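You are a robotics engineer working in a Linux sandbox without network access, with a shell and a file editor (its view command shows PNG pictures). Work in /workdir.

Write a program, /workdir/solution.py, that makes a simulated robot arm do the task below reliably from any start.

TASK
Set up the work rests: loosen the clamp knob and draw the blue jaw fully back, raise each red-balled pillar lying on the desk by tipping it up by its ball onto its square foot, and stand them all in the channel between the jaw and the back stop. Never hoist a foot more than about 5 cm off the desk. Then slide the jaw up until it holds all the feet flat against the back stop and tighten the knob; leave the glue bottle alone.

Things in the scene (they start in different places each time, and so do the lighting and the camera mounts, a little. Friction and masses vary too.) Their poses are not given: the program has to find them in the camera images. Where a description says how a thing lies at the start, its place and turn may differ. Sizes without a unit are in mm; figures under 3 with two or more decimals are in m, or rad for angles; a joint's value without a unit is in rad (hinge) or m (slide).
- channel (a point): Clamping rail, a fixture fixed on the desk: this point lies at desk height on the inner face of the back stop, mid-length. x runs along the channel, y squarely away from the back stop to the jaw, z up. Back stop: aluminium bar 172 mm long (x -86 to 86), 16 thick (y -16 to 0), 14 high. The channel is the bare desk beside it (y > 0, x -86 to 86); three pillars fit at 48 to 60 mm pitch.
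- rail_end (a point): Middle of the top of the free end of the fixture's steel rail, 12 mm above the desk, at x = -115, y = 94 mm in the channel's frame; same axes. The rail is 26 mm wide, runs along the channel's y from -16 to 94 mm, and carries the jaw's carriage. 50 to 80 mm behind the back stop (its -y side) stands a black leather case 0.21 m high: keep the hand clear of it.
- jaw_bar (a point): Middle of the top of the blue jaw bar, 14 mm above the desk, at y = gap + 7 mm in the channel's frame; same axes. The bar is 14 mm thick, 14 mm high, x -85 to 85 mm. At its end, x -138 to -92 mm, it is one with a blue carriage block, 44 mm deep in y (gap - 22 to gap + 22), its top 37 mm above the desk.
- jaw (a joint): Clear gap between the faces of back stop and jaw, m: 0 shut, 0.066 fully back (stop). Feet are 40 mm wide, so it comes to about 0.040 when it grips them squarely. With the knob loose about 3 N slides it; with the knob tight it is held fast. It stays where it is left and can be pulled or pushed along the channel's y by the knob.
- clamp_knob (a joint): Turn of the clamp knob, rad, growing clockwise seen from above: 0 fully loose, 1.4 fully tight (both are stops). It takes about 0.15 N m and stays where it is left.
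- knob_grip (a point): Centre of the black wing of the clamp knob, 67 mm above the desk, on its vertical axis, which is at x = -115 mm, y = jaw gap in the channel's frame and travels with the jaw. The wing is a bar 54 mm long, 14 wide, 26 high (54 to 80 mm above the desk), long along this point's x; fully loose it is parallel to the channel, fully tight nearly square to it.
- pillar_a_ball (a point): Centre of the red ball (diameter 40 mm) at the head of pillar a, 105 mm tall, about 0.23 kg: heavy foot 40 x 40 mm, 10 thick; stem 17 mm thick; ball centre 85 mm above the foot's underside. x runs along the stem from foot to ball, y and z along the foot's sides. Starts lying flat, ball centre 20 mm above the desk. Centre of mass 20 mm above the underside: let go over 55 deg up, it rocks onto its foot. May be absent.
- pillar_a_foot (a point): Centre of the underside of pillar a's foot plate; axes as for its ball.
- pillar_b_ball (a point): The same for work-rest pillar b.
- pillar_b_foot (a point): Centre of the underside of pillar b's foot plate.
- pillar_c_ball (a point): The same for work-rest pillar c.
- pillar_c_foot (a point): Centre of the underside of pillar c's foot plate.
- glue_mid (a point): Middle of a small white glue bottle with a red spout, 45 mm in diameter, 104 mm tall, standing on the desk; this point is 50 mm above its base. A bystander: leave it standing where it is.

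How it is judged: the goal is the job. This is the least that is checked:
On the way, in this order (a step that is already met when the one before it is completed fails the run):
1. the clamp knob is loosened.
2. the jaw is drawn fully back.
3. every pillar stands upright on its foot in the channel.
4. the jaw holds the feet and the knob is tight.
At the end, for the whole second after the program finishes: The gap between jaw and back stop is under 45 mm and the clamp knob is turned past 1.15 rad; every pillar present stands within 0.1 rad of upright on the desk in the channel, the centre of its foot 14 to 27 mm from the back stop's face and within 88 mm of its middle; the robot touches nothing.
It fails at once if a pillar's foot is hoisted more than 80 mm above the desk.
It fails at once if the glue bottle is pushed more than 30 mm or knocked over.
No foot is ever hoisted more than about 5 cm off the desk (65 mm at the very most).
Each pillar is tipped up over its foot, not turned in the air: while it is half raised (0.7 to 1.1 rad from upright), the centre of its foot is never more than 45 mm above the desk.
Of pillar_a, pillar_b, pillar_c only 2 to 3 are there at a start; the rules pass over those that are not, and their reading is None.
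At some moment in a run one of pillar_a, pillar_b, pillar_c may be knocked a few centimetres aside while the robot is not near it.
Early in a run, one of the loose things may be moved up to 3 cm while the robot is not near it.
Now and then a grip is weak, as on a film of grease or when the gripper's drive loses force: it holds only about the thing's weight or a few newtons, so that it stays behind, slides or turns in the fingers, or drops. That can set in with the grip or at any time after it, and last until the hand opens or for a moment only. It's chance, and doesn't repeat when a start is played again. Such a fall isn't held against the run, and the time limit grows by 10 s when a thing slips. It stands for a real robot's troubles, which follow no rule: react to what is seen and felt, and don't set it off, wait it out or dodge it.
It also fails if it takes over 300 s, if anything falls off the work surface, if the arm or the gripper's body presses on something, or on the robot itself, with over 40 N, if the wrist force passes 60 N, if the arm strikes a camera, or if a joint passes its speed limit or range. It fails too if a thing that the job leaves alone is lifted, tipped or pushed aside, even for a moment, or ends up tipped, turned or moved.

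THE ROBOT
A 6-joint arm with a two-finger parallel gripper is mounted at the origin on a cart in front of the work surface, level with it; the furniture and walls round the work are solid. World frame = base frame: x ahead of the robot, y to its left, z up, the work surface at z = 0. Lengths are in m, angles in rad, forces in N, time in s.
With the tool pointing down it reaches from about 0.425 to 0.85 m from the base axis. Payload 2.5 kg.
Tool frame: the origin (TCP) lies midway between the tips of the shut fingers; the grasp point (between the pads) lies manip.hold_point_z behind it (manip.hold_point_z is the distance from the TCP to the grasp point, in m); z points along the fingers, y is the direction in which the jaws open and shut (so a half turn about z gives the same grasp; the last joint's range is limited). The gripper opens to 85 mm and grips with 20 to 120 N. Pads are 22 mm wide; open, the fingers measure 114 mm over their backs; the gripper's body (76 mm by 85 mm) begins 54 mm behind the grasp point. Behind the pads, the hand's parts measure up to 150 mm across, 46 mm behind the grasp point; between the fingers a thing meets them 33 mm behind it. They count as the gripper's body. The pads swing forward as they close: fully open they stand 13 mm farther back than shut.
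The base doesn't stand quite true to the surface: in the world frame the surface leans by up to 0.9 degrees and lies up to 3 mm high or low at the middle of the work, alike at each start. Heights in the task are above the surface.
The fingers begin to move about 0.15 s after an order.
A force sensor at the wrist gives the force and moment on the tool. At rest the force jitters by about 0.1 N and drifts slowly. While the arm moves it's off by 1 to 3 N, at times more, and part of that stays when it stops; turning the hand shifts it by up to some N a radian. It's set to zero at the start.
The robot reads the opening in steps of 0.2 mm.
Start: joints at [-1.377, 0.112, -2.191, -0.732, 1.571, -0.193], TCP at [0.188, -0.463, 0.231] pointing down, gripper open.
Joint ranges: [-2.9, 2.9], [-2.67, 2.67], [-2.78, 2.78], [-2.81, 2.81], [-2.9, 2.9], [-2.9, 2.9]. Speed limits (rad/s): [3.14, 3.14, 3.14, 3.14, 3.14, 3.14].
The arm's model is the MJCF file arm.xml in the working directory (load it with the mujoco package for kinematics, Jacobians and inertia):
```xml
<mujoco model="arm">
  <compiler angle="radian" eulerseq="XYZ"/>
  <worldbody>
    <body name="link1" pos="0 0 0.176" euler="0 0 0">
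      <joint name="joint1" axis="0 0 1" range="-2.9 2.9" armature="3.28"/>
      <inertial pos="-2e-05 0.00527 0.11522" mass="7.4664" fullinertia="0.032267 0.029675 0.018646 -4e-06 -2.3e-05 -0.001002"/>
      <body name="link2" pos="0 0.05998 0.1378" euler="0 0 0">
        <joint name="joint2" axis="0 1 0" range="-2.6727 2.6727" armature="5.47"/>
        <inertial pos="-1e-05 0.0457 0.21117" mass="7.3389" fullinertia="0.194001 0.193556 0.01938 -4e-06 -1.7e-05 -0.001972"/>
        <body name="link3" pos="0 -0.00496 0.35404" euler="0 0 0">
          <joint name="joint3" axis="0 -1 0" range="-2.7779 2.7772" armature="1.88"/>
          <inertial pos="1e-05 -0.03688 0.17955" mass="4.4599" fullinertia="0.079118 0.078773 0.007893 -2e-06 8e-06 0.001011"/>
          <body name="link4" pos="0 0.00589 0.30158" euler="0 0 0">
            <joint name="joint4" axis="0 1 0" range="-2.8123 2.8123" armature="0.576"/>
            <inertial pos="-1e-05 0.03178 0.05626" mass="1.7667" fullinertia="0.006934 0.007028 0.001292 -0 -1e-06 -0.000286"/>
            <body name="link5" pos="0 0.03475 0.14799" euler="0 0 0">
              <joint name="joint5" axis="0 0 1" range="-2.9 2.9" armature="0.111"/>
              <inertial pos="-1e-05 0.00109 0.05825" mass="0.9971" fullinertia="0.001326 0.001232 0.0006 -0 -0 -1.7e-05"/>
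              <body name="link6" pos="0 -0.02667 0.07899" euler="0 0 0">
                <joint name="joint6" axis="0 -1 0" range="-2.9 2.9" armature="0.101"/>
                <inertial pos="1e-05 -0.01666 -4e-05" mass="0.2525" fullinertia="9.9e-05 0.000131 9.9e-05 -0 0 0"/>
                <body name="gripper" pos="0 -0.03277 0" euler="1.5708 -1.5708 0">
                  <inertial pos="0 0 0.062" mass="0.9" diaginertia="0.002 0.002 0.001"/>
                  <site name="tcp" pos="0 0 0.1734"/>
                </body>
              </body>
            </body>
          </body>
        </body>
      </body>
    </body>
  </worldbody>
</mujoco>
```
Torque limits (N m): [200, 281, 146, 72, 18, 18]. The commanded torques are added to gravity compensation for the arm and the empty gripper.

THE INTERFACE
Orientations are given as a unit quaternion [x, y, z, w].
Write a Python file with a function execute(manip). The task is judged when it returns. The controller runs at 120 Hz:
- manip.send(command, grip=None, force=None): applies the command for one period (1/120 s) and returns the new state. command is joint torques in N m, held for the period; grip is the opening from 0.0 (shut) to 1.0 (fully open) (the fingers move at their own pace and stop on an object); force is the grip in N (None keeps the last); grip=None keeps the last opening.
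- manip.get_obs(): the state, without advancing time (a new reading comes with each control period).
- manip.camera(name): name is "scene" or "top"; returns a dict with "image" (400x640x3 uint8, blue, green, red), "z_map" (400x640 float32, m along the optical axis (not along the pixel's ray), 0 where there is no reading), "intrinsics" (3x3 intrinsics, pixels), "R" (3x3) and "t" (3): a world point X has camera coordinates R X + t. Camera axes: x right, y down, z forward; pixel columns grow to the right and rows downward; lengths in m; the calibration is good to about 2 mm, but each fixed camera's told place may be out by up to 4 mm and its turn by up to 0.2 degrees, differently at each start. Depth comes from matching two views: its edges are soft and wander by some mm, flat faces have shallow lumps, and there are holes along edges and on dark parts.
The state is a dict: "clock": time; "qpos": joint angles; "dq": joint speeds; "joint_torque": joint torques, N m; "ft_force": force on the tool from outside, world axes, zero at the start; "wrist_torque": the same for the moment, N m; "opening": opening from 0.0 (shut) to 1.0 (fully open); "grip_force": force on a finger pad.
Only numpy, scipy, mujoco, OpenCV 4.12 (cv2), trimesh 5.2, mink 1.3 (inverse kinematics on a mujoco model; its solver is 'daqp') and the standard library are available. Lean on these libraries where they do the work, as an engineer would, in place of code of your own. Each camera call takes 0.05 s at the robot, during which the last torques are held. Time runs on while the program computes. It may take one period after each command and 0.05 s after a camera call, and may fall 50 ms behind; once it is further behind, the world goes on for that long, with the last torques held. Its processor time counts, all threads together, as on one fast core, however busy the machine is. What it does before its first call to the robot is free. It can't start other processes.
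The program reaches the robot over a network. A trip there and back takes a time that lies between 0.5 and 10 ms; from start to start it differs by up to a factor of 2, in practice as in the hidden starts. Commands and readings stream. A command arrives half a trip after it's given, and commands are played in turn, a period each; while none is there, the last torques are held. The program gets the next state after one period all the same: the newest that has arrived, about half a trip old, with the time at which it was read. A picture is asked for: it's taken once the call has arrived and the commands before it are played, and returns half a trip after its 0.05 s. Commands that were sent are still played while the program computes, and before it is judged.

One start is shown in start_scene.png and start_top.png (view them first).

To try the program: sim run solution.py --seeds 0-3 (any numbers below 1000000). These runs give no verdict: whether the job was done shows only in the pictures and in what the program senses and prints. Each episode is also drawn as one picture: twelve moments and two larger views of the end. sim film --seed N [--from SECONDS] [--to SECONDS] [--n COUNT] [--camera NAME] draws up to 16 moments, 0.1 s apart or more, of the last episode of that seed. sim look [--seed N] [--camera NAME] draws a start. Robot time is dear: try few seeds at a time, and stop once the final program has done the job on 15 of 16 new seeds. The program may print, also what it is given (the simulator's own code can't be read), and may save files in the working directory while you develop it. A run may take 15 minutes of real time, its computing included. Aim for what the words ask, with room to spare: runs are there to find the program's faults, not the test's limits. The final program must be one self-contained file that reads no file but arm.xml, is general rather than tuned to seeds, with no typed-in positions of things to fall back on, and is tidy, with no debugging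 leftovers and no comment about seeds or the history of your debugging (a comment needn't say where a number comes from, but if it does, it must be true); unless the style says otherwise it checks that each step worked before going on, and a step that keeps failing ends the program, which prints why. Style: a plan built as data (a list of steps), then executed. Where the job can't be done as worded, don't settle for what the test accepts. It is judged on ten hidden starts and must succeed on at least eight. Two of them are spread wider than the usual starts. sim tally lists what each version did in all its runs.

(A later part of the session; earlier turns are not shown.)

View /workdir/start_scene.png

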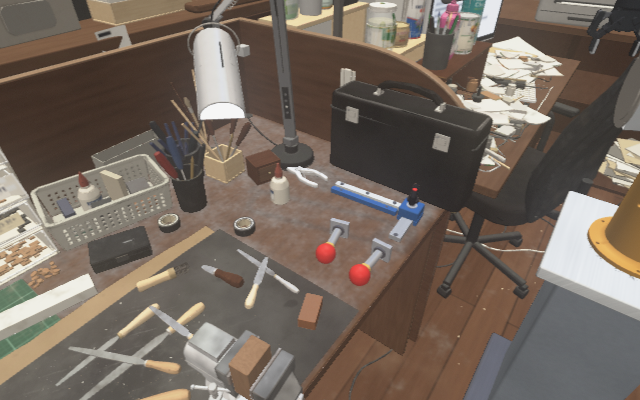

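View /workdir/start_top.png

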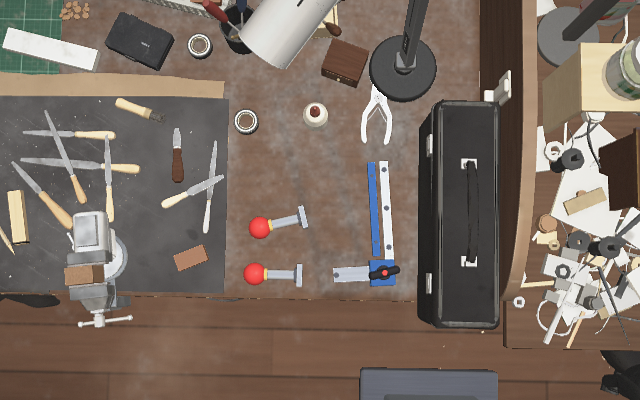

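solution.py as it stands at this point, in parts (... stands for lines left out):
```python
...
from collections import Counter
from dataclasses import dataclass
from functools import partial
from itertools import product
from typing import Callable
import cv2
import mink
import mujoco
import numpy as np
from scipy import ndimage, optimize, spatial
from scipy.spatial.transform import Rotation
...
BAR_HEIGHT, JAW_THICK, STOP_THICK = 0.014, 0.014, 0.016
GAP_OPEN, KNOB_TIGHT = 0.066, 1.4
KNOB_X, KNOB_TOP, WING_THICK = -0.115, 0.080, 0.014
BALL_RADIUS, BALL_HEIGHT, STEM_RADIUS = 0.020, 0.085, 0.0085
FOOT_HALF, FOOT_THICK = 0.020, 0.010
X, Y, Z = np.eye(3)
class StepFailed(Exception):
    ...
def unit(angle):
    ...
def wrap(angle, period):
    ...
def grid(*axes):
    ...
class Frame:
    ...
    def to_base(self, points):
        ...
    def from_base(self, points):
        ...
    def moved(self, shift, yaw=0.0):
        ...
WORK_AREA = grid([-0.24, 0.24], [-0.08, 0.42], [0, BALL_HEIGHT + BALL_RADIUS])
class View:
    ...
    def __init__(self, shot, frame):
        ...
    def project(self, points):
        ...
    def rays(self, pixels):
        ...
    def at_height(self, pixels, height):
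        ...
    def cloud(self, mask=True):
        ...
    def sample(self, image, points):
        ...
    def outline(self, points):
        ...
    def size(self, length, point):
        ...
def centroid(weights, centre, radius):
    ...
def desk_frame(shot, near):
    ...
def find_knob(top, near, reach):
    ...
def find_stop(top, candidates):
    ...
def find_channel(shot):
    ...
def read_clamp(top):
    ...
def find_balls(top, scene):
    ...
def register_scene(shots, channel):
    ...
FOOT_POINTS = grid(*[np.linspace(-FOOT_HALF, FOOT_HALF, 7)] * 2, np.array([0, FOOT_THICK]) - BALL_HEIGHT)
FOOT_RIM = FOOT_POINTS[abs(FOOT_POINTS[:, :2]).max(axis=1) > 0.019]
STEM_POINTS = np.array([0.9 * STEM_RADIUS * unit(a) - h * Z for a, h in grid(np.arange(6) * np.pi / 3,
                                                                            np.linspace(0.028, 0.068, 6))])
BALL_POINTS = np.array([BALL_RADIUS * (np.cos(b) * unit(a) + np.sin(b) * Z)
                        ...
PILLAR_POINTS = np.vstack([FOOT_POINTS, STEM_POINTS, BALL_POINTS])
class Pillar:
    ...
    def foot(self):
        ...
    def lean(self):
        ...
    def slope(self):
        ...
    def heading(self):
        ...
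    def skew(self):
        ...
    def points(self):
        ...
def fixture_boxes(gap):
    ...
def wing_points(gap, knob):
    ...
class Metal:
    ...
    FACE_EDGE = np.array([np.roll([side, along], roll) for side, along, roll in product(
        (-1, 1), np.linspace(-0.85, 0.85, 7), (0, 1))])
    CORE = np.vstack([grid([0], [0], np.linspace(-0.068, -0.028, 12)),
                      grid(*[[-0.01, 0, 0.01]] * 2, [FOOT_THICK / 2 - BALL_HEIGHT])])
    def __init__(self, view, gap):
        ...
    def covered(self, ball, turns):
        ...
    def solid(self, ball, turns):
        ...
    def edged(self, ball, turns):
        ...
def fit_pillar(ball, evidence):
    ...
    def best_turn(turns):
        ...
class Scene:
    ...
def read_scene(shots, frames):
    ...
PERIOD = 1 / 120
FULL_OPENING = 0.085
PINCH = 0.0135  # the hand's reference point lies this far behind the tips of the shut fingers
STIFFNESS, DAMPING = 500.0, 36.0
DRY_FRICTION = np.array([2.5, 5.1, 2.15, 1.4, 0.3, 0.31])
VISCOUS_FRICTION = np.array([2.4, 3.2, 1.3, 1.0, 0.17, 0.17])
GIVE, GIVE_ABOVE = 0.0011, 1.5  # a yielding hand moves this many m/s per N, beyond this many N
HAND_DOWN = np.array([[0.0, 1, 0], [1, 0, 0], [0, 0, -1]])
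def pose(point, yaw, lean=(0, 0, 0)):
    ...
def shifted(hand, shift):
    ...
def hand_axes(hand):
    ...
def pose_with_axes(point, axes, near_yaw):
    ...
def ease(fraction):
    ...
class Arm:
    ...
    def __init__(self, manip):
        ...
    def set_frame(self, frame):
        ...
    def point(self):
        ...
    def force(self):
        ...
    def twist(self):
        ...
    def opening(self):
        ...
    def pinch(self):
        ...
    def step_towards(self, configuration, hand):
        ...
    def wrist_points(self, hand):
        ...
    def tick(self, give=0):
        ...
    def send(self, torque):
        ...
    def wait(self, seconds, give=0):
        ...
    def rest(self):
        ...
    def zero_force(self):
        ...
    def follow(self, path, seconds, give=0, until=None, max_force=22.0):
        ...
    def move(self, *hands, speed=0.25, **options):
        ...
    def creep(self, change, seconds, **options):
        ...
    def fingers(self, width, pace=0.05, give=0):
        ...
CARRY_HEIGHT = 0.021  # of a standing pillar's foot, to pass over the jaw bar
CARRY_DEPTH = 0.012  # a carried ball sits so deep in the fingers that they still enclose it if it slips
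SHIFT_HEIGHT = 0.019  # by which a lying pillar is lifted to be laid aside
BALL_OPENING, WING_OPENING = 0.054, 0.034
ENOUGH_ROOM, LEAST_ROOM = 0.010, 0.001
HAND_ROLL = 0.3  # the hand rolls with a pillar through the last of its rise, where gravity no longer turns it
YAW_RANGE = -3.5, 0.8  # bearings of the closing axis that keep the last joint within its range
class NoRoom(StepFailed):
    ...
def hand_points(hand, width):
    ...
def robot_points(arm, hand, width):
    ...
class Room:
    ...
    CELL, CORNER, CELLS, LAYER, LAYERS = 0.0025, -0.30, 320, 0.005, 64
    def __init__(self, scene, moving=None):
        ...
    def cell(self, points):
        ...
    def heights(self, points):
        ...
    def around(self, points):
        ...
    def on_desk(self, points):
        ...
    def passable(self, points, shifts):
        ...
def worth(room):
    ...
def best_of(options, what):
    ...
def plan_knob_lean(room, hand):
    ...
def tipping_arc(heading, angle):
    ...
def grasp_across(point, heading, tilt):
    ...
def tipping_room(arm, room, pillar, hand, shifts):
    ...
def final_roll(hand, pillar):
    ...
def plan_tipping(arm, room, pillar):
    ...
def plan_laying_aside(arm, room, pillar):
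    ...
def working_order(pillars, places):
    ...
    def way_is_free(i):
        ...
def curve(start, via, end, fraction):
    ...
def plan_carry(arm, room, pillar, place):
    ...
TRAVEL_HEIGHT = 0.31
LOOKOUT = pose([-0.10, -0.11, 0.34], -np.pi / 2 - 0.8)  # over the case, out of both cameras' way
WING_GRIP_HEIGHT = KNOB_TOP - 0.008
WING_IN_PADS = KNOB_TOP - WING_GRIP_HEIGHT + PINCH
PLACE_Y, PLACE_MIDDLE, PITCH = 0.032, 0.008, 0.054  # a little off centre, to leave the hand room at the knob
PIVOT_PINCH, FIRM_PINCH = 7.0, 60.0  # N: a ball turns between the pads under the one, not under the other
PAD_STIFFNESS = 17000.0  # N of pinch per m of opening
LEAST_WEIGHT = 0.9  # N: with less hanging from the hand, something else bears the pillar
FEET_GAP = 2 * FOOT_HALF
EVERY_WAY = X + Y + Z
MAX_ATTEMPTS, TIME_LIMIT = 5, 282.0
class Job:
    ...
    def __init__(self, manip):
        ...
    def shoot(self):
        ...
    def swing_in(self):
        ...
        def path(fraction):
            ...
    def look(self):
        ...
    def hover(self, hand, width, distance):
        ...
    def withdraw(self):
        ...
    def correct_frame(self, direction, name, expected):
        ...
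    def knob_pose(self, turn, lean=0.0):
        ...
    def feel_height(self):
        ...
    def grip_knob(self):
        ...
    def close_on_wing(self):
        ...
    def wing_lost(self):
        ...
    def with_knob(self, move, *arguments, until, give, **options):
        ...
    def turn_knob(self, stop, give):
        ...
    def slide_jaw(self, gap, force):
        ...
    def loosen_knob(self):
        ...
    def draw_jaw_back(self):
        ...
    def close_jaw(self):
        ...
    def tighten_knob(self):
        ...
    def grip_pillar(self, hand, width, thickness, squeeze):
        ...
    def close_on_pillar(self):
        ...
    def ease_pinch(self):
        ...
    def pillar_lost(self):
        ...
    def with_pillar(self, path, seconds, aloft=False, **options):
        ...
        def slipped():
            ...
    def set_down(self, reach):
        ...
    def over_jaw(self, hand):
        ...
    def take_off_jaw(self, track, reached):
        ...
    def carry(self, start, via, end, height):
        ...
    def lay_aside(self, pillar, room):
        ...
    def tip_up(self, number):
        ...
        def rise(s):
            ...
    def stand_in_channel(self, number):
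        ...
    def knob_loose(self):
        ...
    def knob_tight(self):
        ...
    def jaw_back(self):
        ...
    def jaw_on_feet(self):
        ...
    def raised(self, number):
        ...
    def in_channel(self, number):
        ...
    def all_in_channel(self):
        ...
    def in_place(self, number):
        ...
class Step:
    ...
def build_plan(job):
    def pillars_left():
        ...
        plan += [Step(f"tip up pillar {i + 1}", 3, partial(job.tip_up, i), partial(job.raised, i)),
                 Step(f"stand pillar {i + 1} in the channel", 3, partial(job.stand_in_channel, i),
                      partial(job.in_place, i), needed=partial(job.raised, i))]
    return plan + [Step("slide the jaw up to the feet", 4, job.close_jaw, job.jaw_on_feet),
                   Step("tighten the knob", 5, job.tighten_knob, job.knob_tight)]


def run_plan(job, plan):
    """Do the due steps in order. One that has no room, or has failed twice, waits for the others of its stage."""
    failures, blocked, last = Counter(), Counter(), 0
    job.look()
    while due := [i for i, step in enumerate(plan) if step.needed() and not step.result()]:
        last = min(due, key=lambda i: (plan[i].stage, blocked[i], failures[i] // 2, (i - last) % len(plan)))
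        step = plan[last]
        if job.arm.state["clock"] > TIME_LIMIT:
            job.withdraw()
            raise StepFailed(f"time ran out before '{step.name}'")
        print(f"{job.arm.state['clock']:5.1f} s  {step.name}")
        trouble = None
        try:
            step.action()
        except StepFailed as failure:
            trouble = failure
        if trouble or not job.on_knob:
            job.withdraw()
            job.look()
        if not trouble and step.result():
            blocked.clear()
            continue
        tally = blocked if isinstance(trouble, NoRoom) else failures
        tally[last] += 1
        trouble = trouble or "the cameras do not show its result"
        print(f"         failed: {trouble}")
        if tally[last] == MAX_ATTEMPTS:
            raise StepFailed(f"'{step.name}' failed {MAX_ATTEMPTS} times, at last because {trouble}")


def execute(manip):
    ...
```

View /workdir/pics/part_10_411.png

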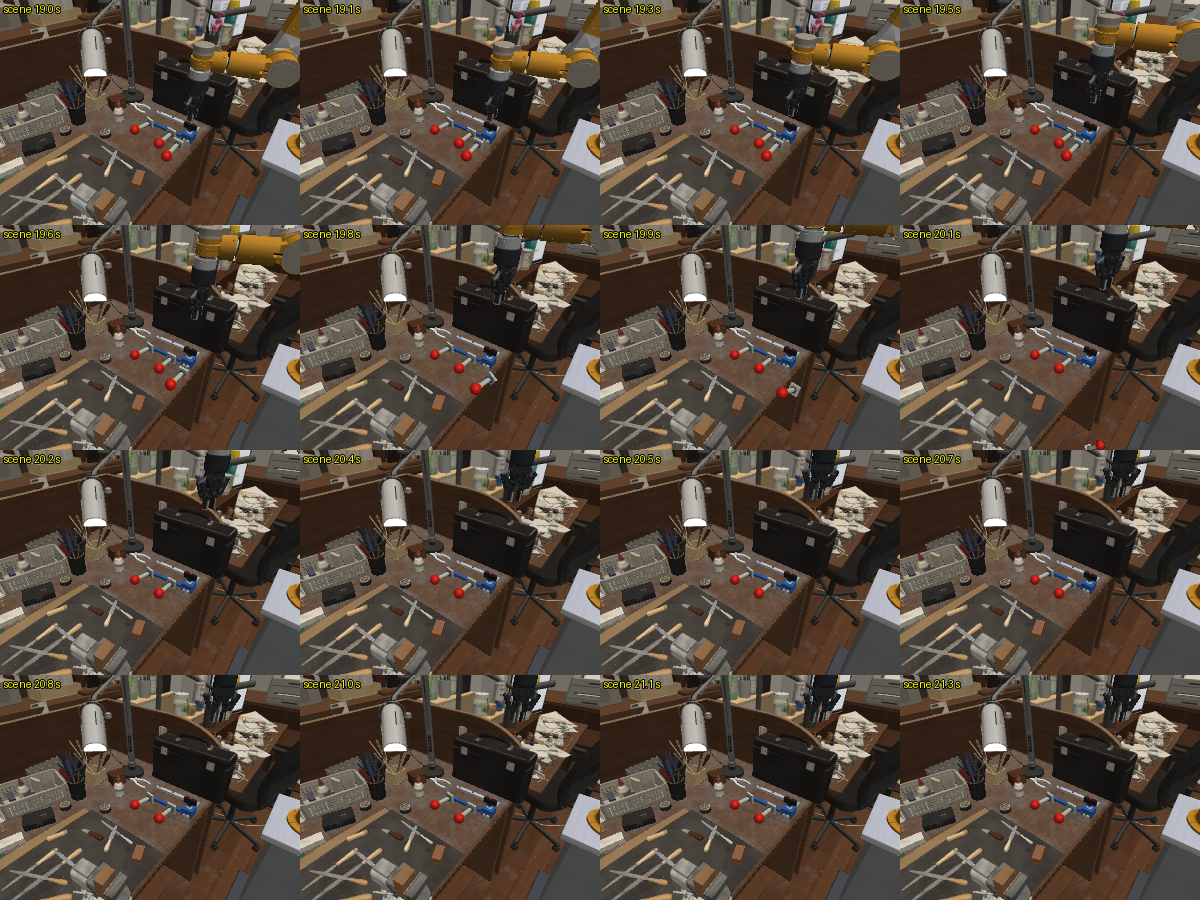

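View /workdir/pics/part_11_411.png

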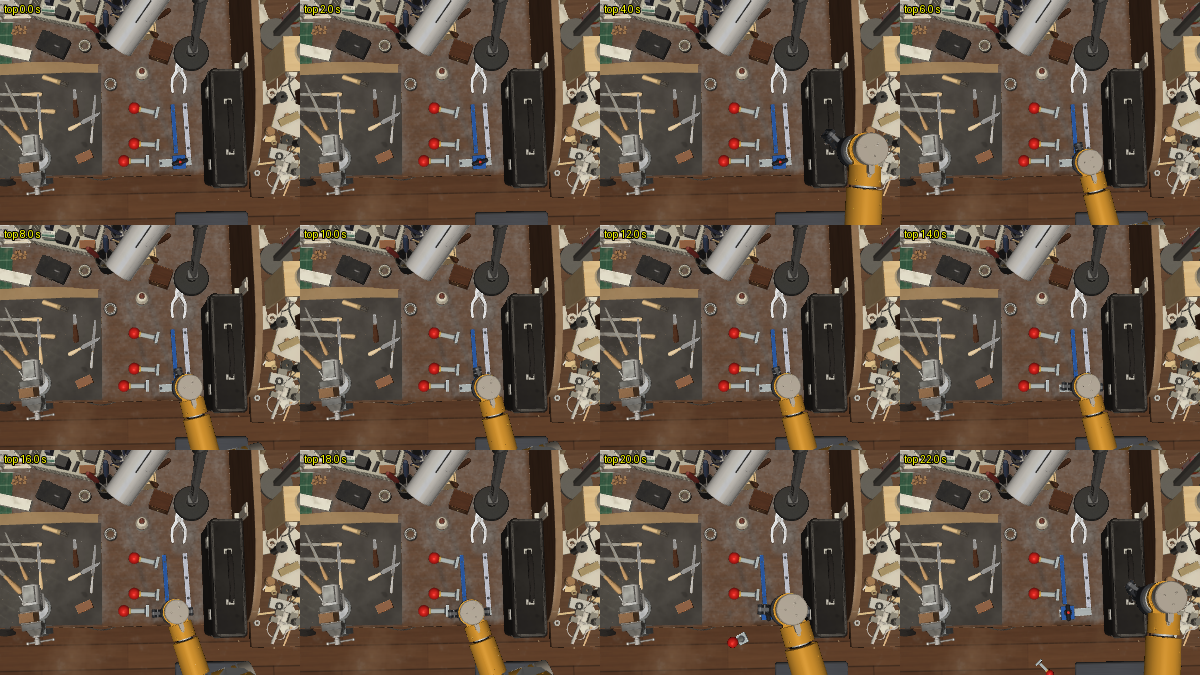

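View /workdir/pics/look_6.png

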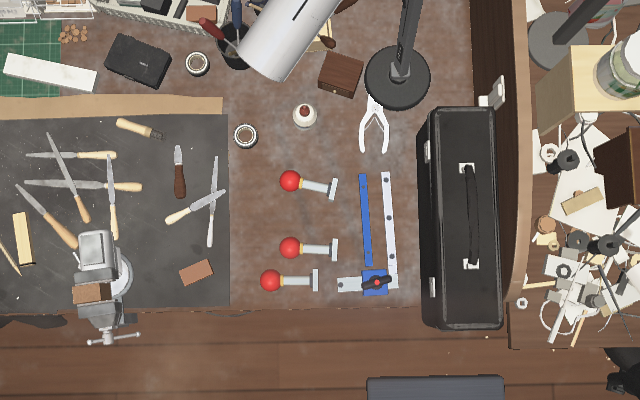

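```bash
cd /workdir && sim run solution.py --seeds 412-415 > data/h4.txt; cat data/h4.txt; sim tally
```

```text
seed 412: ran (164.99 s, 3.61 s of it while the program computed)
  peaks (forces smoothed over 0.04 s; joint_speed as a share of its limit): {'wrist_N': 20.41, 'joint_speed': 0.63}
  printed:
      3.8 s  loosen the knob
     14.6 s  draw the jaw back
     21.0 s  tip up pillar 1
     33.8 s  stand pillar 1 in the channel
     45.7 s  tip up pillar 3
             failed: there is no room for the fingers at its ball, stem or foot
     46.2 s  tip up pillar 2
     59.4 s  draw the jaw back
     69.4 s  tip up pillar 3
             failed: there is no room for the fingers at its ball, stem or foot
     69.9 s  stand pillar 2 in the channel
     81.3 s  tip up pillar 3
             failed: there is no room for the fingers round the ball, so it was laid aside first
     95.2 s  tip up pillar 3
    108.5 s  stand pillar 3 in the channel
    120.2 s  slide the jaw up to the feet
    128.7 s  tighten the knob
    134.8 s  loosen the knob
    143.0 s  draw the jaw back
    148.8 s  slide the jaw up to the feet
    157.2 s  tighten the knob
    Done: 3 pillars clamped, gap 40.0 mm, knob at 1.42 rad.
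seed 413: ran (85.82 s, 1.19 s of it while the program computed)
  peaks (forces smoothed over 0.04 s; joint_speed as a share of its limit): {'wrist_N': 21.48, 'joint_speed': 0.61}
  printed:
      3.8 s  loosen the knob
     14.5 s  draw the jaw back
     20.5 s  tip up pillar 1
     33.6 s  stand pillar 1 in the channel
     44.9 s  tip up pillar 2
     58.4 s  stand pillar 2 in the channel
     69.9 s  slide the jaw up to the feet
     78.3 s  tighten the knob
    Done: 2 pillars clamped, gap 40.5 mm, knob at 1.41 rad.
seed 414: ran (117.9 s, 1.76 s of it while the program computed)
  peaks (forces smoothed over 0.04 s; joint_speed as a share of its limit): {'wrist_N': 20.61, 'joint_speed': 0.63}
  printed:
      3.8 s  loosen the knob
     15.5 s  draw the jaw back
     23.4 s  tip up pillar 2
     37.1 s  stand pillar 2 in the channel
     48.8 s  tip up pillar 1
     63.8 s  stand pillar 1 in the channel
     75.4 s  tip up pillar 3
     89.9 s  stand pillar 3 in the channel
    101.8 s  slide the jaw up to the feet
    110.3 s  tighten the knob
    Done: 3 pillars clamped, gap 40.7 mm, knob at 1.41 rad.
seed 415: ran (126.32 s, 2.16 s of it while the program computed)
  peaks (forces smoothed over 0.04 s; joint_speed as a share of its limit): {'wrist_N': 20.26, 'joint_speed': 0.63}
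  printed:
      3.9 s  loosen the knob
     14.2 s  draw the jaw back
     20.8 s  tip up pillar 1
     33.7 s  stand pillar 1 in the channel
     45.6 s  tip up pillar 2
             failed: there is no room for the fingers round the ball, so it was laid aside first
     59.0 s  tip up pillar 2
     72.1 s  stand pillar 2 in the channel
     83.7 s  tip up pillar 3
     98.4 s  stand pillar 3 in the channel
    110.2 s  slide the jaw up to the feet
    118.7 s  tighten the knob
    Done: 3 pillars clamped, gap 40.8 mm, knob at 1.41 rad.
seed 412 drawn, picture: /workdir/pics/film_64_412.png
seed 413 drawn, picture: /workdir/pics/film_64_413.png
seed 414 drawn, picture: /workdir/pics/film_64_414.png
seed 415 drawn, picture: /workdir/pics/film_64_415.png
4 run
versions 1-2: 13 runs
version 3, dev/run.py: 1 runs, on seeds 0; peak wrist force 62 N, highest fall 0 mm, largest shift of a thing to be left alone 0 mm
version 4, dev/run.py: 1 runs, on seeds 0; peak wrist force 19 N, highest fall 8 mm, largest shift of a thing to be left alone 0 mm
version 5, dev/x.py: 3 runs, on seeds 0,4,9; peak wrist force 5 N, highest fall 0 mm, largest shift of a thing to be left alone 0 mm
version 6, dev/run.py: 3 runs, on seeds 0,5,8; peak wrist force 20 N, highest fall 0 mm, largest shift of a thing to be left alone 0 mm
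version 7, dev/x.py: 2 runs, on seeds 1,3; peak wrist force 15 N, highest fall 16 mm, largest shift of a thing to be left alone 0 mm
version 8, dev/x.py: 2 runs, on seeds 1,3; peak wrist force 20 N, highest fall 2 mm, largest shift of a thing to be left alone 0 mm
version 9, dev/run.py: 4 runs, on seeds 100-103; peak wrist force 22 N, highest fall 0 mm, largest shift of a thing to be left alone 0 mm
version 10, solution.py: 8 runs, on seeds 200-207; peak wrist force 21 N, highest fall 714 mm, largest shift of a thing to be left alone 0 mm
version 11, solution.py: 8 runs, on seeds 300-307; peak wrist force 21 N, highest fall 3 mm, largest shift of a thing to be left alone 0 mm
version 12, dev/x.py: 1 runs, on seeds 307; peak wrist force 19 N, highest fall 0 mm, largest shift of a thing to be left alone 0 mm
version 13, dev/x.py: 2 runs, on seeds 3,307; peak wrist force 22 N, highest fall 0 mm, largest shift of a thing to be left alone 0 mm
version 14, solution.py as it stands: 16 runs, on seeds 400-415; peak wrist force 23 N, highest fall 706 mm, largest shift of a thing to be left alone 0 mm
```

```bash
cd /workdir && python3 - <<'E'
import cv2,glob,numpy as np
T=[];S=[]
for s in range(400,416):
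    f=sorted(glob.glob(f'pics/film_*_{s}.png'))[-1]
    im=cv2.imread(f)
    t=im[675+130:675+390,220:480]; c=im[675+130:675+330,800:1040]
    t=cv2.resize(t,(300,300),interpolation=cv2.INTER_CUBIC); c=cv2.resize(c,(360,300),interpolation=cv2.INTER_CUBIC)
    for x in (t,c): cv2.putText(x,str(s),(4,18),0,0.6,(0,255,255),2)
    T.append(t);S.append(c)
g=lambda L:np.vstack([np.hstack(L[i:i+4]) for i in range(0,16,4)])
cv2.imwrite('pics/ends_top.png',g(T));cv2.imwrite('pics/ends_scene.png',g(S))
E
sim film --seed 412 --from 119 --to 142 --n 16 --camera scene; sim film --seed 412 --from 38 --to 68 --n 16 --camera top; grep -n "def run_plan" -B75 -A75 solution.py
```

View /workdir/pics/ends_top.png

View /workdir/pics/ends_scene.png

```text
picture: /workdir/pics/part_12_412.png
picture: /workdir/pics/part_13_412.png
1086-            self.with_pillar(lambda s: pose(s * drag + arc(first + 0.1 * s), 0), 0.6 + np.linalg.norm(drag) / 0.06)
1087-            first += 0.1
1088-
1089-        def rise(s):
1090-            """Round the foot's edge, a touch high, since a foot that is pressed down skids away."""
1091-            return pose(arc(first + s * (np.pi / 2 - first)) + 0.002 * s * Z, 0) + roll * max(2.5 * s - 1.5, 0) ** 2
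1092-
1093-        self.with_pillar(rise, 3.0, give=Z)
1094-        self.set_down(max(self.arm.target[2] - BALL_HEIGHT, 0) + 0.004)
1095-
1096-    def stand_in_channel(self, number):
1097-        pillar = self.scene.pillars[number]
1098-        start, end, via = plan_carry(self.arm, Room(self.scene, pillar), pillar, self.places[number])
1099-        self.grip_pillar(start, BALL_OPENING, 2 * BALL_RADIUS, FIRM_PINCH)
1100-        try:
1101-            self.carry(start, via, end, CARRY_HEIGHT)
1102-        finally:
1103-            pillar.ball = self.arm.point
1104-
1105-    # What the steps are to bring about.
1106-
1107-    def knob_loose(self):
1108-        return self.scene.knob < 0.12
1109-
1110-    def knob_tight(self):
1111-        return self.scene.knob > KNOB_TIGHT - 0.12
1112-
1113-    def jaw_back(self):
1114-        return "jaw fully back" in self.felt_offsets and self.scene.gap > GAP_OPEN - 0.003
1115-
1116-    def jaw_on_feet(self):
1117-        return self.feet_felt and abs(self.scene.gap - FEET_GAP) < 0.0025
1118-
1119-    def raised(self, number):
1120-        return self.scene.pillars[number].lean < 0.6
1121-
1122-    def in_channel(self, number):
1123-        pillar = self.scene.pillars[number]
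1124-        return (abs(pillar.ball[2] - BALL_HEIGHT) < 0.008 and pillar.lean < 0.12 and abs(pillar.skew) < 0.2
1125-                and FOOT_HALF - 0.003 < pillar.ball[1] < self.scene.gap - FOOT_HALF + 0.003
1126-                and -0.053 < pillar.ball[0] < 0.069)
1127-
1128-    def all_in_channel(self):
1129-        return all(map(self.in_channel, range(len(self.places))))
1130-
1131-    def in_place(self, number):
1132-        off_place = abs(self.scene.pillars[number].ball[0] - self.places[number][0])
1133-        return self.all_in_channel() or (self.in_channel(number) and off_place < 0.007)
1134-
1135-
1136-@dataclass
1137-class Step:
1138-    """A step is due when its result is missing and it is needed. Steps of one stage may go in any order."""
1139-    name: str
1140-    stage: int
1141-    action: Callable
1142-    result: Callable
1143-    needed: Callable = lambda: True
1144-
1145-
1146-def build_plan(job):
1147-    def pillars_left():
1148-        return not job.all_in_channel()
1149-
1150-    plan = [Step("loosen the knob", 1, job.loosen_knob, job.knob_loose,
1151-                 needed=lambda: pillars_left() or not job.jaw_on_feet()),
1152-            Step("draw the jaw back", 2, job.draw_jaw_back, job.jaw_back, needed=pillars_left)]
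1153-    for i in working_order(job.scene.pillars, job.places):
1154-        plan += [Step(f"tip up pillar {i + 1}", 3, partial(job.tip_up, i), partial(job.raised, i)),
1155-                 Step(f"stand pillar {i + 1} in the channel", 3, partial(job.stand_in_channel, i),
1156-                      partial(job.in_place, i), needed=partial(job.raised, i))]
1157-    return plan + [Step("slide the jaw up to the feet", 4, job.close_jaw, job.jaw_on_feet),
1158-                   Step("tighten the knob", 5, job.tighten_knob, job.knob_tight)]
1159-
1160-
1161:def run_plan(job, plan):
1162-    """Do the due steps in order. One that has no room, or has failed twice, waits for the others of its stage."""
1163-    failures, blocked, last = Counter(), Counter(), 0
1164-    job.look()
1165-    while due := [i for i, step in enumerate(plan) if step.needed() and not step.result()]:
1166-        last = min(due, key=lambda i: (plan[i].stage, blocked[i], failures[i] // 2, (i - last) % len(plan)))
1167-        step = plan[last]
1168-        if job.arm.state["clock"] > TIME_LIMIT:
1169-            job.withdraw()
1170-            raise StepFailed(f"time ran out before '{step.name}'")
1171-        print(f"{job.arm.state['clock']:5.1f} s  {step.name}")
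1172-        trouble = None
1173-        try:
1174-            step.action()
1175-        except StepFailed as failure:
1176-            trouble = failure
1177-        if trouble or not job.on_knob:
1178-            job.withdraw()
1179-            job.look()
1180-        if not trouble and step.result():
1181-            blocked.clear()
1182-            continue
1183-        tally = blocked if isinstance(trouble, NoRoom) else failures
1184-        tally[last] += 1
1185-        trouble = trouble or "the cameras do not show its result"
1186-        print(f"         failed: {trouble}")
1187-        if tally[last] == MAX_ATTEMPTS:
1188-            raise StepFailed(f"'{step.name}' failed {MAX_ATTEMPTS} times, at last because {trouble}")
1189-
1190-
1191-def execute(manip):
1192-    try:
1193-        job = Job(manip)
1194-        run_plan(job, build_plan(job))
1195-    except StepFailed as failure:
1196-        print(f"Stopped: {failure}.")
1197-    else:
1198-        print(f"Done: {len(job.places)} pillars clamped, gap {1000 * job.scene.gap:.1f} mm, "
1199-              f"knob at {job.scene.knob:.2f} rad.")
```

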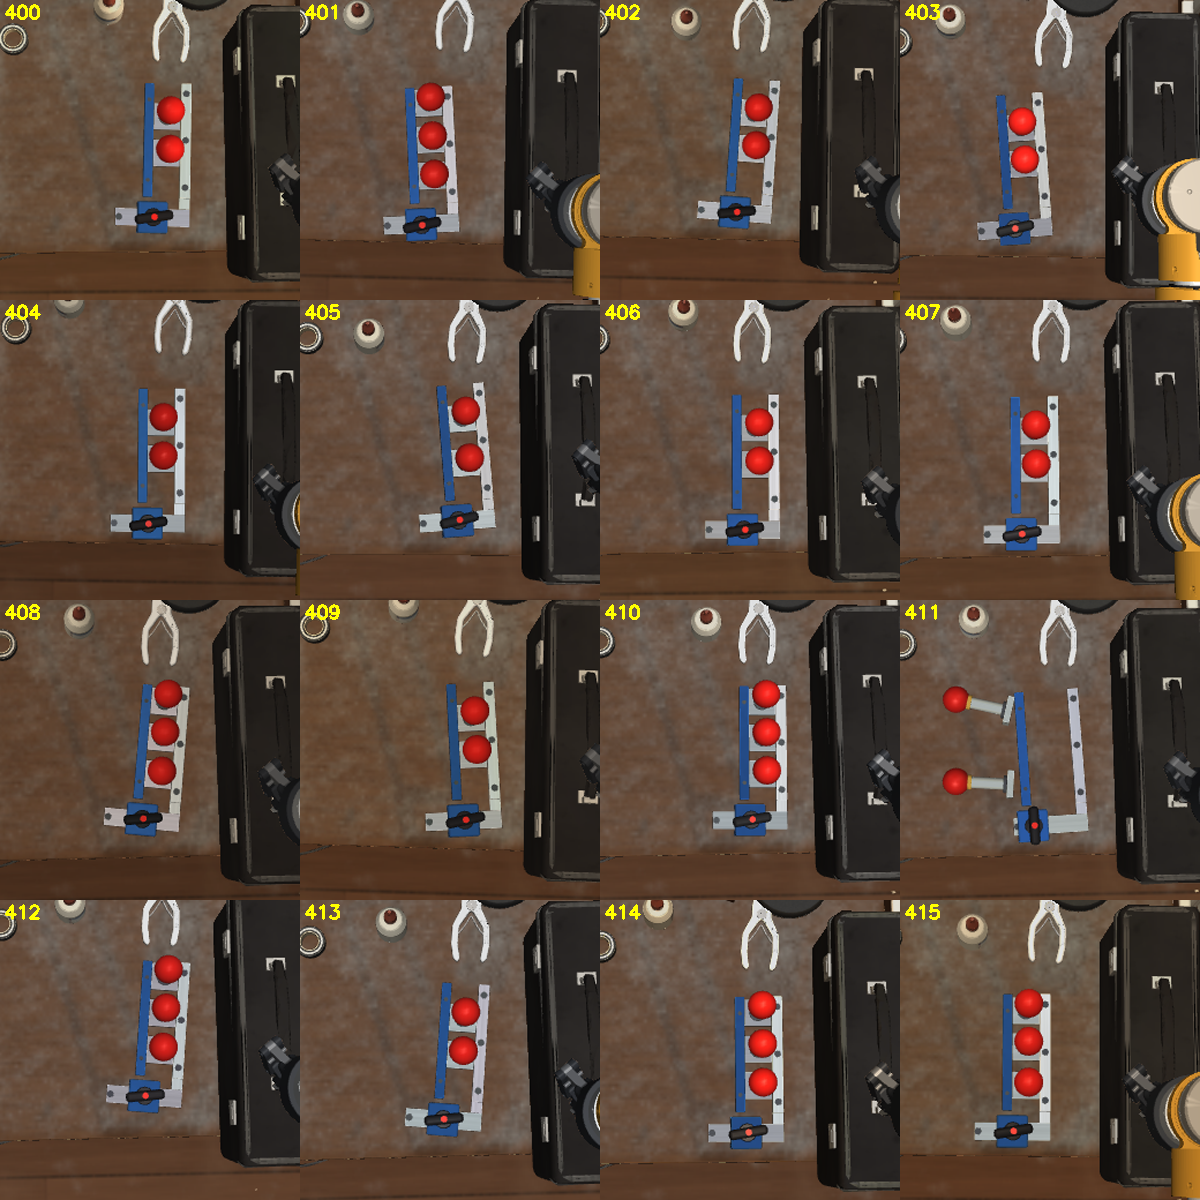

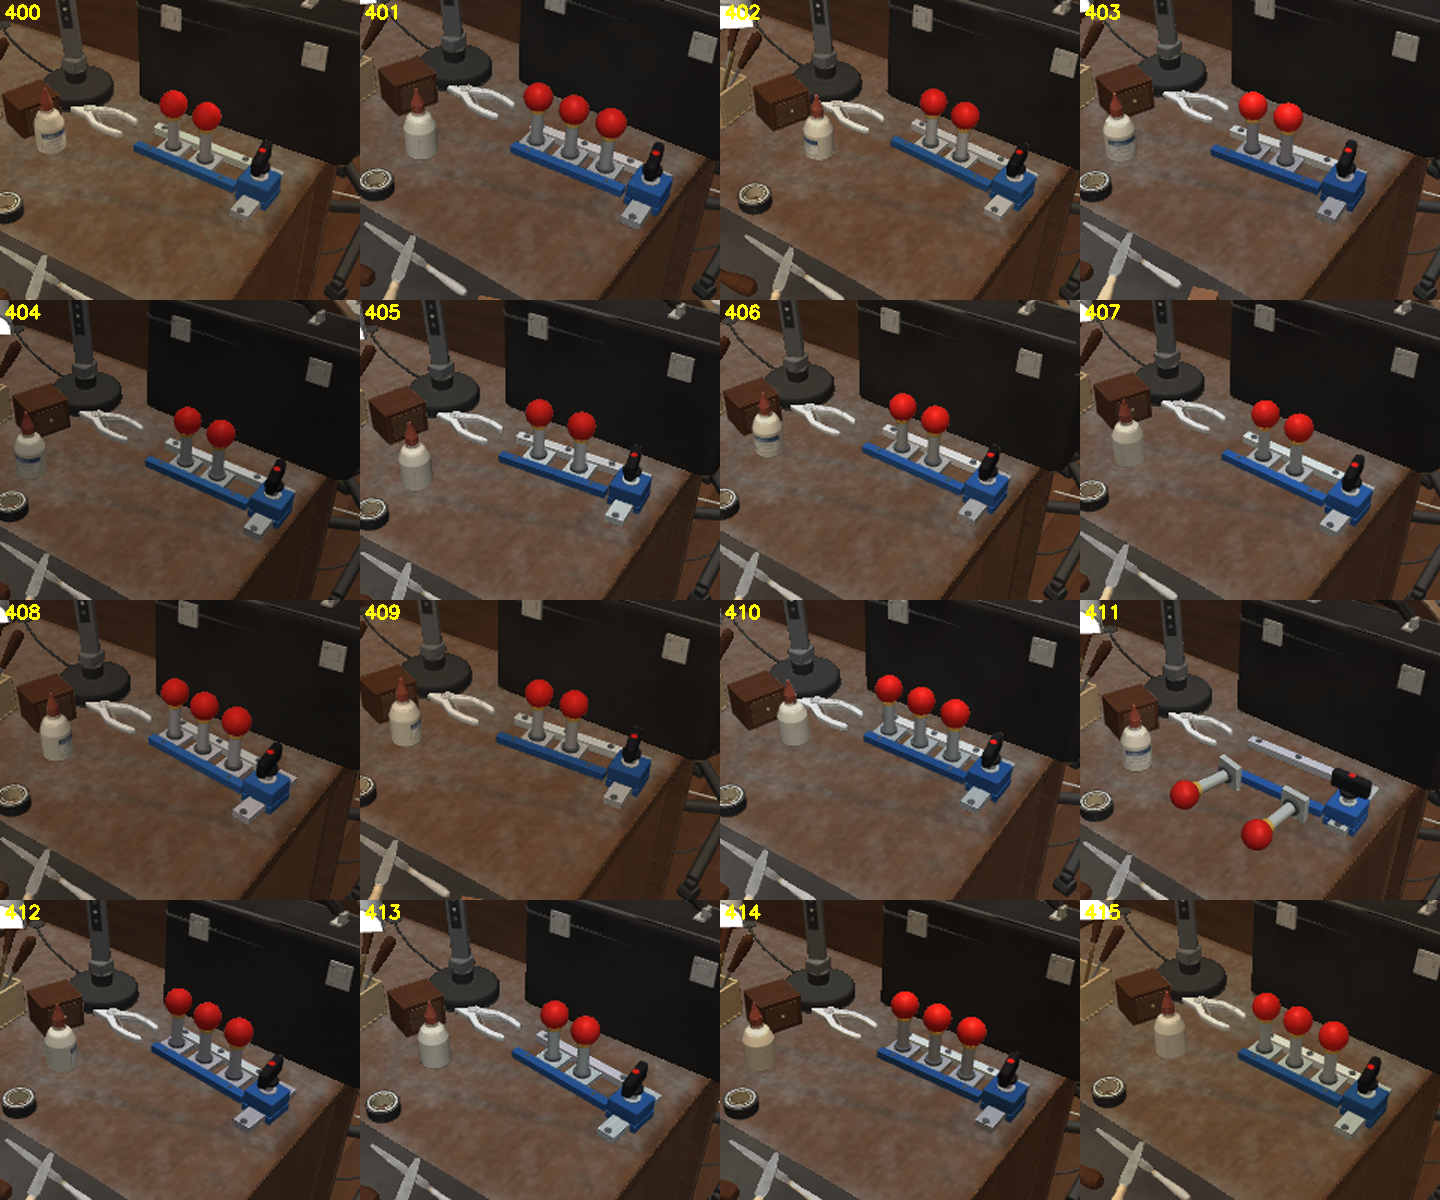

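View /workdir/pics/part_12_412.png

View /workdir/pics/part_13_412.png

```bash
cd /workdir && sim film --seed 408 --from 34 --to 41.5 --n 16 --camera scene; grep -n "no proper hold" -B32 -A6 solution.py
```

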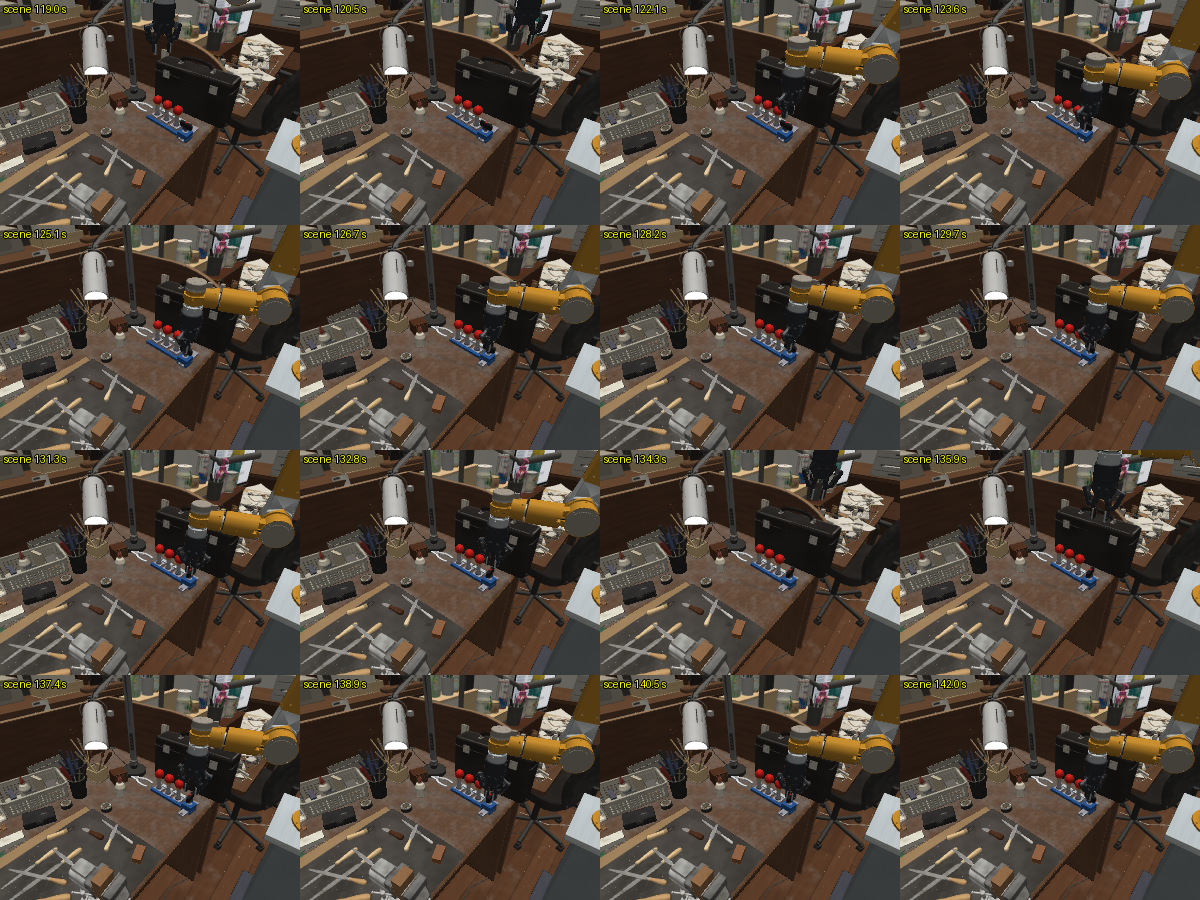

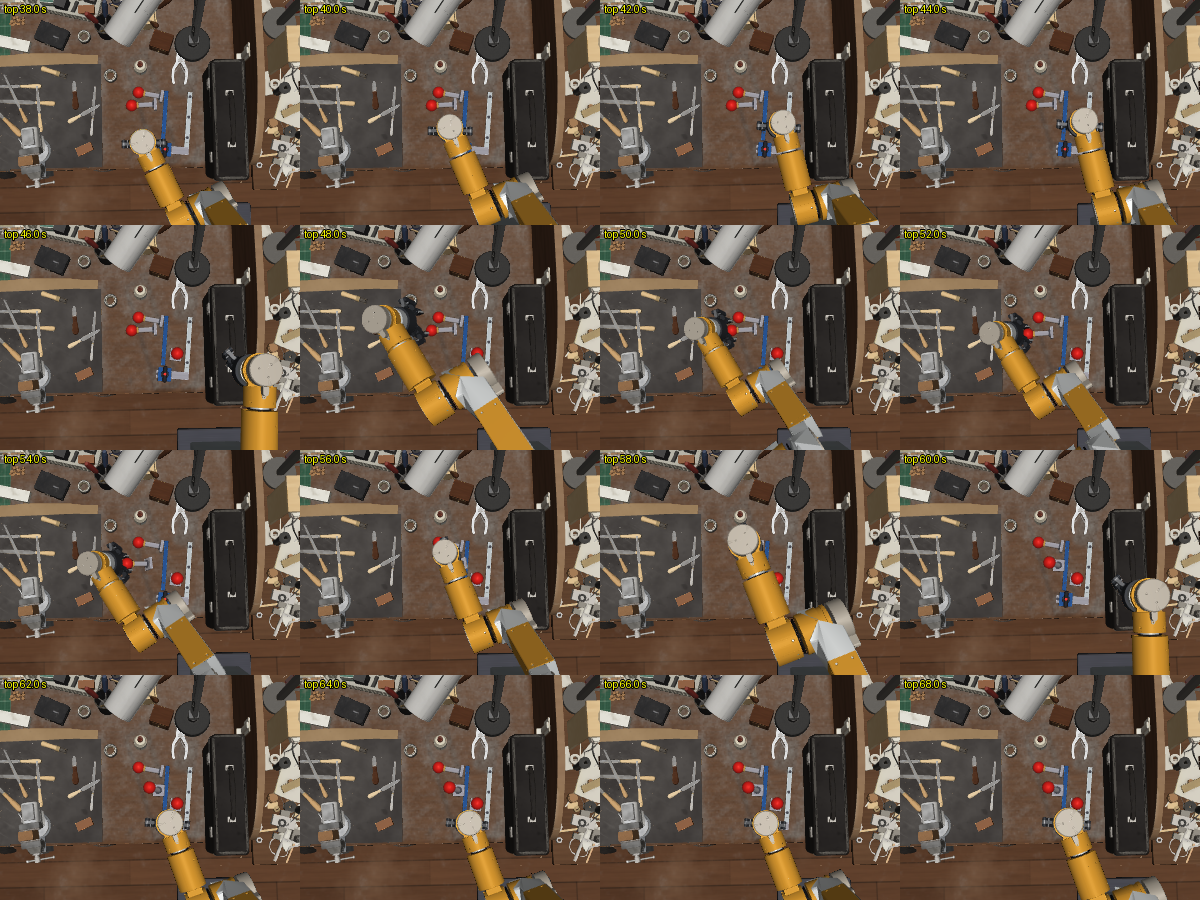

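```text
picture: /workdir/pics/part_14_408.png
977-        self.correct_frame(Y, "jaw fully back", GAP_OPEN * Y)
978-        self.on_knob = False
979-
980-    def close_jaw(self):
981-        self.grip_knob()
982-        self.scene.gap = self.slide_jaw(FEET_GAP, force=20)
983-        self.feet_felt = FEET_GAP - 0.0025 < self.scene.gap < FEET_GAP + 0.0012
984-        if not self.feet_felt:
985-            raise StepFailed(f"the jaw stopped at a gap of {1000 * self.scene.gap:.1f} mm")
986-        for pillar in self.scene.pillars:
987-            pillar.ball[1] = FOOT_HALF
988-
989-    def tighten_knob(self):
990-        self.grip_knob()
991-        self.turn_knob(KNOB_TIGHT, give=X + Z)
992-        self.on_knob = False
993-
994-    # The pillars.
995-
996-    def grip_pillar(self, hand, width, thickness, squeeze):
997-        arm = self.arm
998-        self.hover(hand, width, 0.05)
999-        arm.move(hand, speed=0.06, max_force=9)
1000-        arm.squeeze, self.held_thickness = squeeze, thickness
1001-        self.close_on_pillar()
1002-
1003-    def close_on_pillar(self):
1004-        arm = self.arm
1005-        arm.fingers(self.held_thickness - 0.006, pace=0.04)
1006-        arm.width = 0.0
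1007-        arm.wait(0.15)
1008-        if self.pillar_lost() or arm.pinch < arm.squeeze / 2:
1009:            raise StepFailed("the fingers have no proper hold")
1010-
1011-    def ease_pinch(self):
1012-        """Back the fingers off by a fraction of a millimetre, so that the ball is held but can turn."""
1013-        arm = self.arm
1014-        arm.width = arm.opening
1015-        for _ in range(5):
```

View /workdir/pics/part_14_408.png

```bash
cd /workdir && md5sum solution.py && python3 -m py_compile solution.py && grep -nE "^(import|from) |open\(|np\.save|imwrite|seed|debug|TODO" solution.py; grep -h "ran (" data/h[1-4].txt; grep -h Done data/h[1-4].txt | wc -l
```

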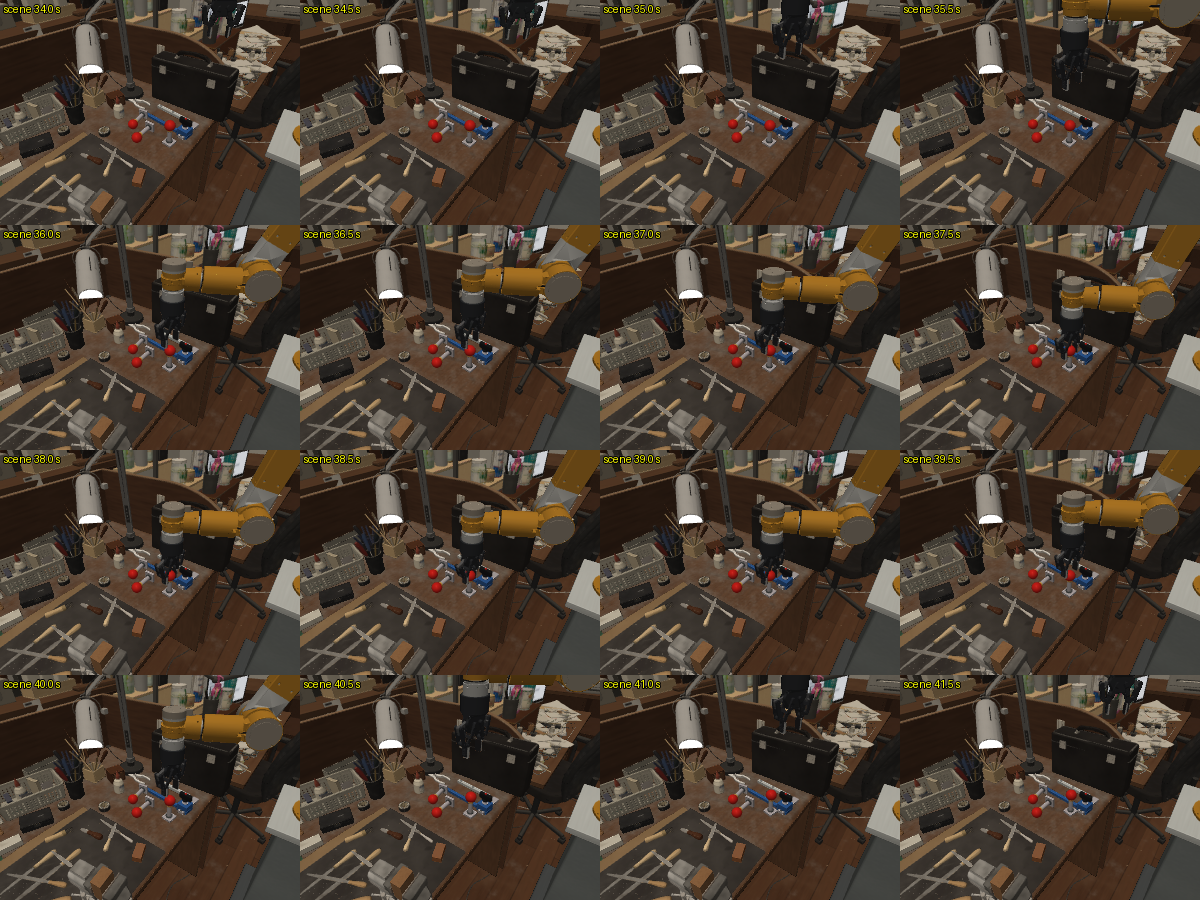

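```text
25686a53fece9eb96663595210db4010  solution.py
7:from collections import Counter
8:from dataclasses import dataclass
9:from functools import partial
10:from itertools import product
11:from typing import Callable
13:import cv2
14:import mink
15:import mujoco
16:import numpy as np
17:from scipy import ndimage, optimize, spatial
18:from scipy.spatial.transform import Rotation
seed 400: ran (89.88 s, 1.23 s of it while the program computed)
seed 401: ran (114.75 s, 2.09 s of it while the program computed)
seed 402: ran (85.18 s, 1.43 s of it while the program computed)
seed 403: ran (87.38 s, 1.32 s of it while the program computed)
seed 404: ran (96.47 s, 1.4 s of it while the program computed)
seed 405: ran (90.97 s, 1.2 s of it while the program computed)
seed 406: ran (88.08 s, 1.09 s of it while the program computed)
seed 407: ran (95.81 s, 1.46 s of it while the program computed)
seed 408: ran (128.44 s, 2.37 s of it while the program computed)
seed 409: ran (90.85 s, 1.3 s of it while the program computed)
seed 410: ran (115.23 s, 2.02 s of it while the program computed)
seed 411: ran (23.47 s, 0.38 s of it while the program computed)
seed 412: ran (164.99 s, 3.61 s of it while the program computed)
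seed 413: ran (85.82 s, 1.19 s of it while the program computed)
seed 414: ran (117.9 s, 1.76 s of it while the program computed)
seed 415: ran (126.32 s, 2.16 s of it while the program computed)
15
```

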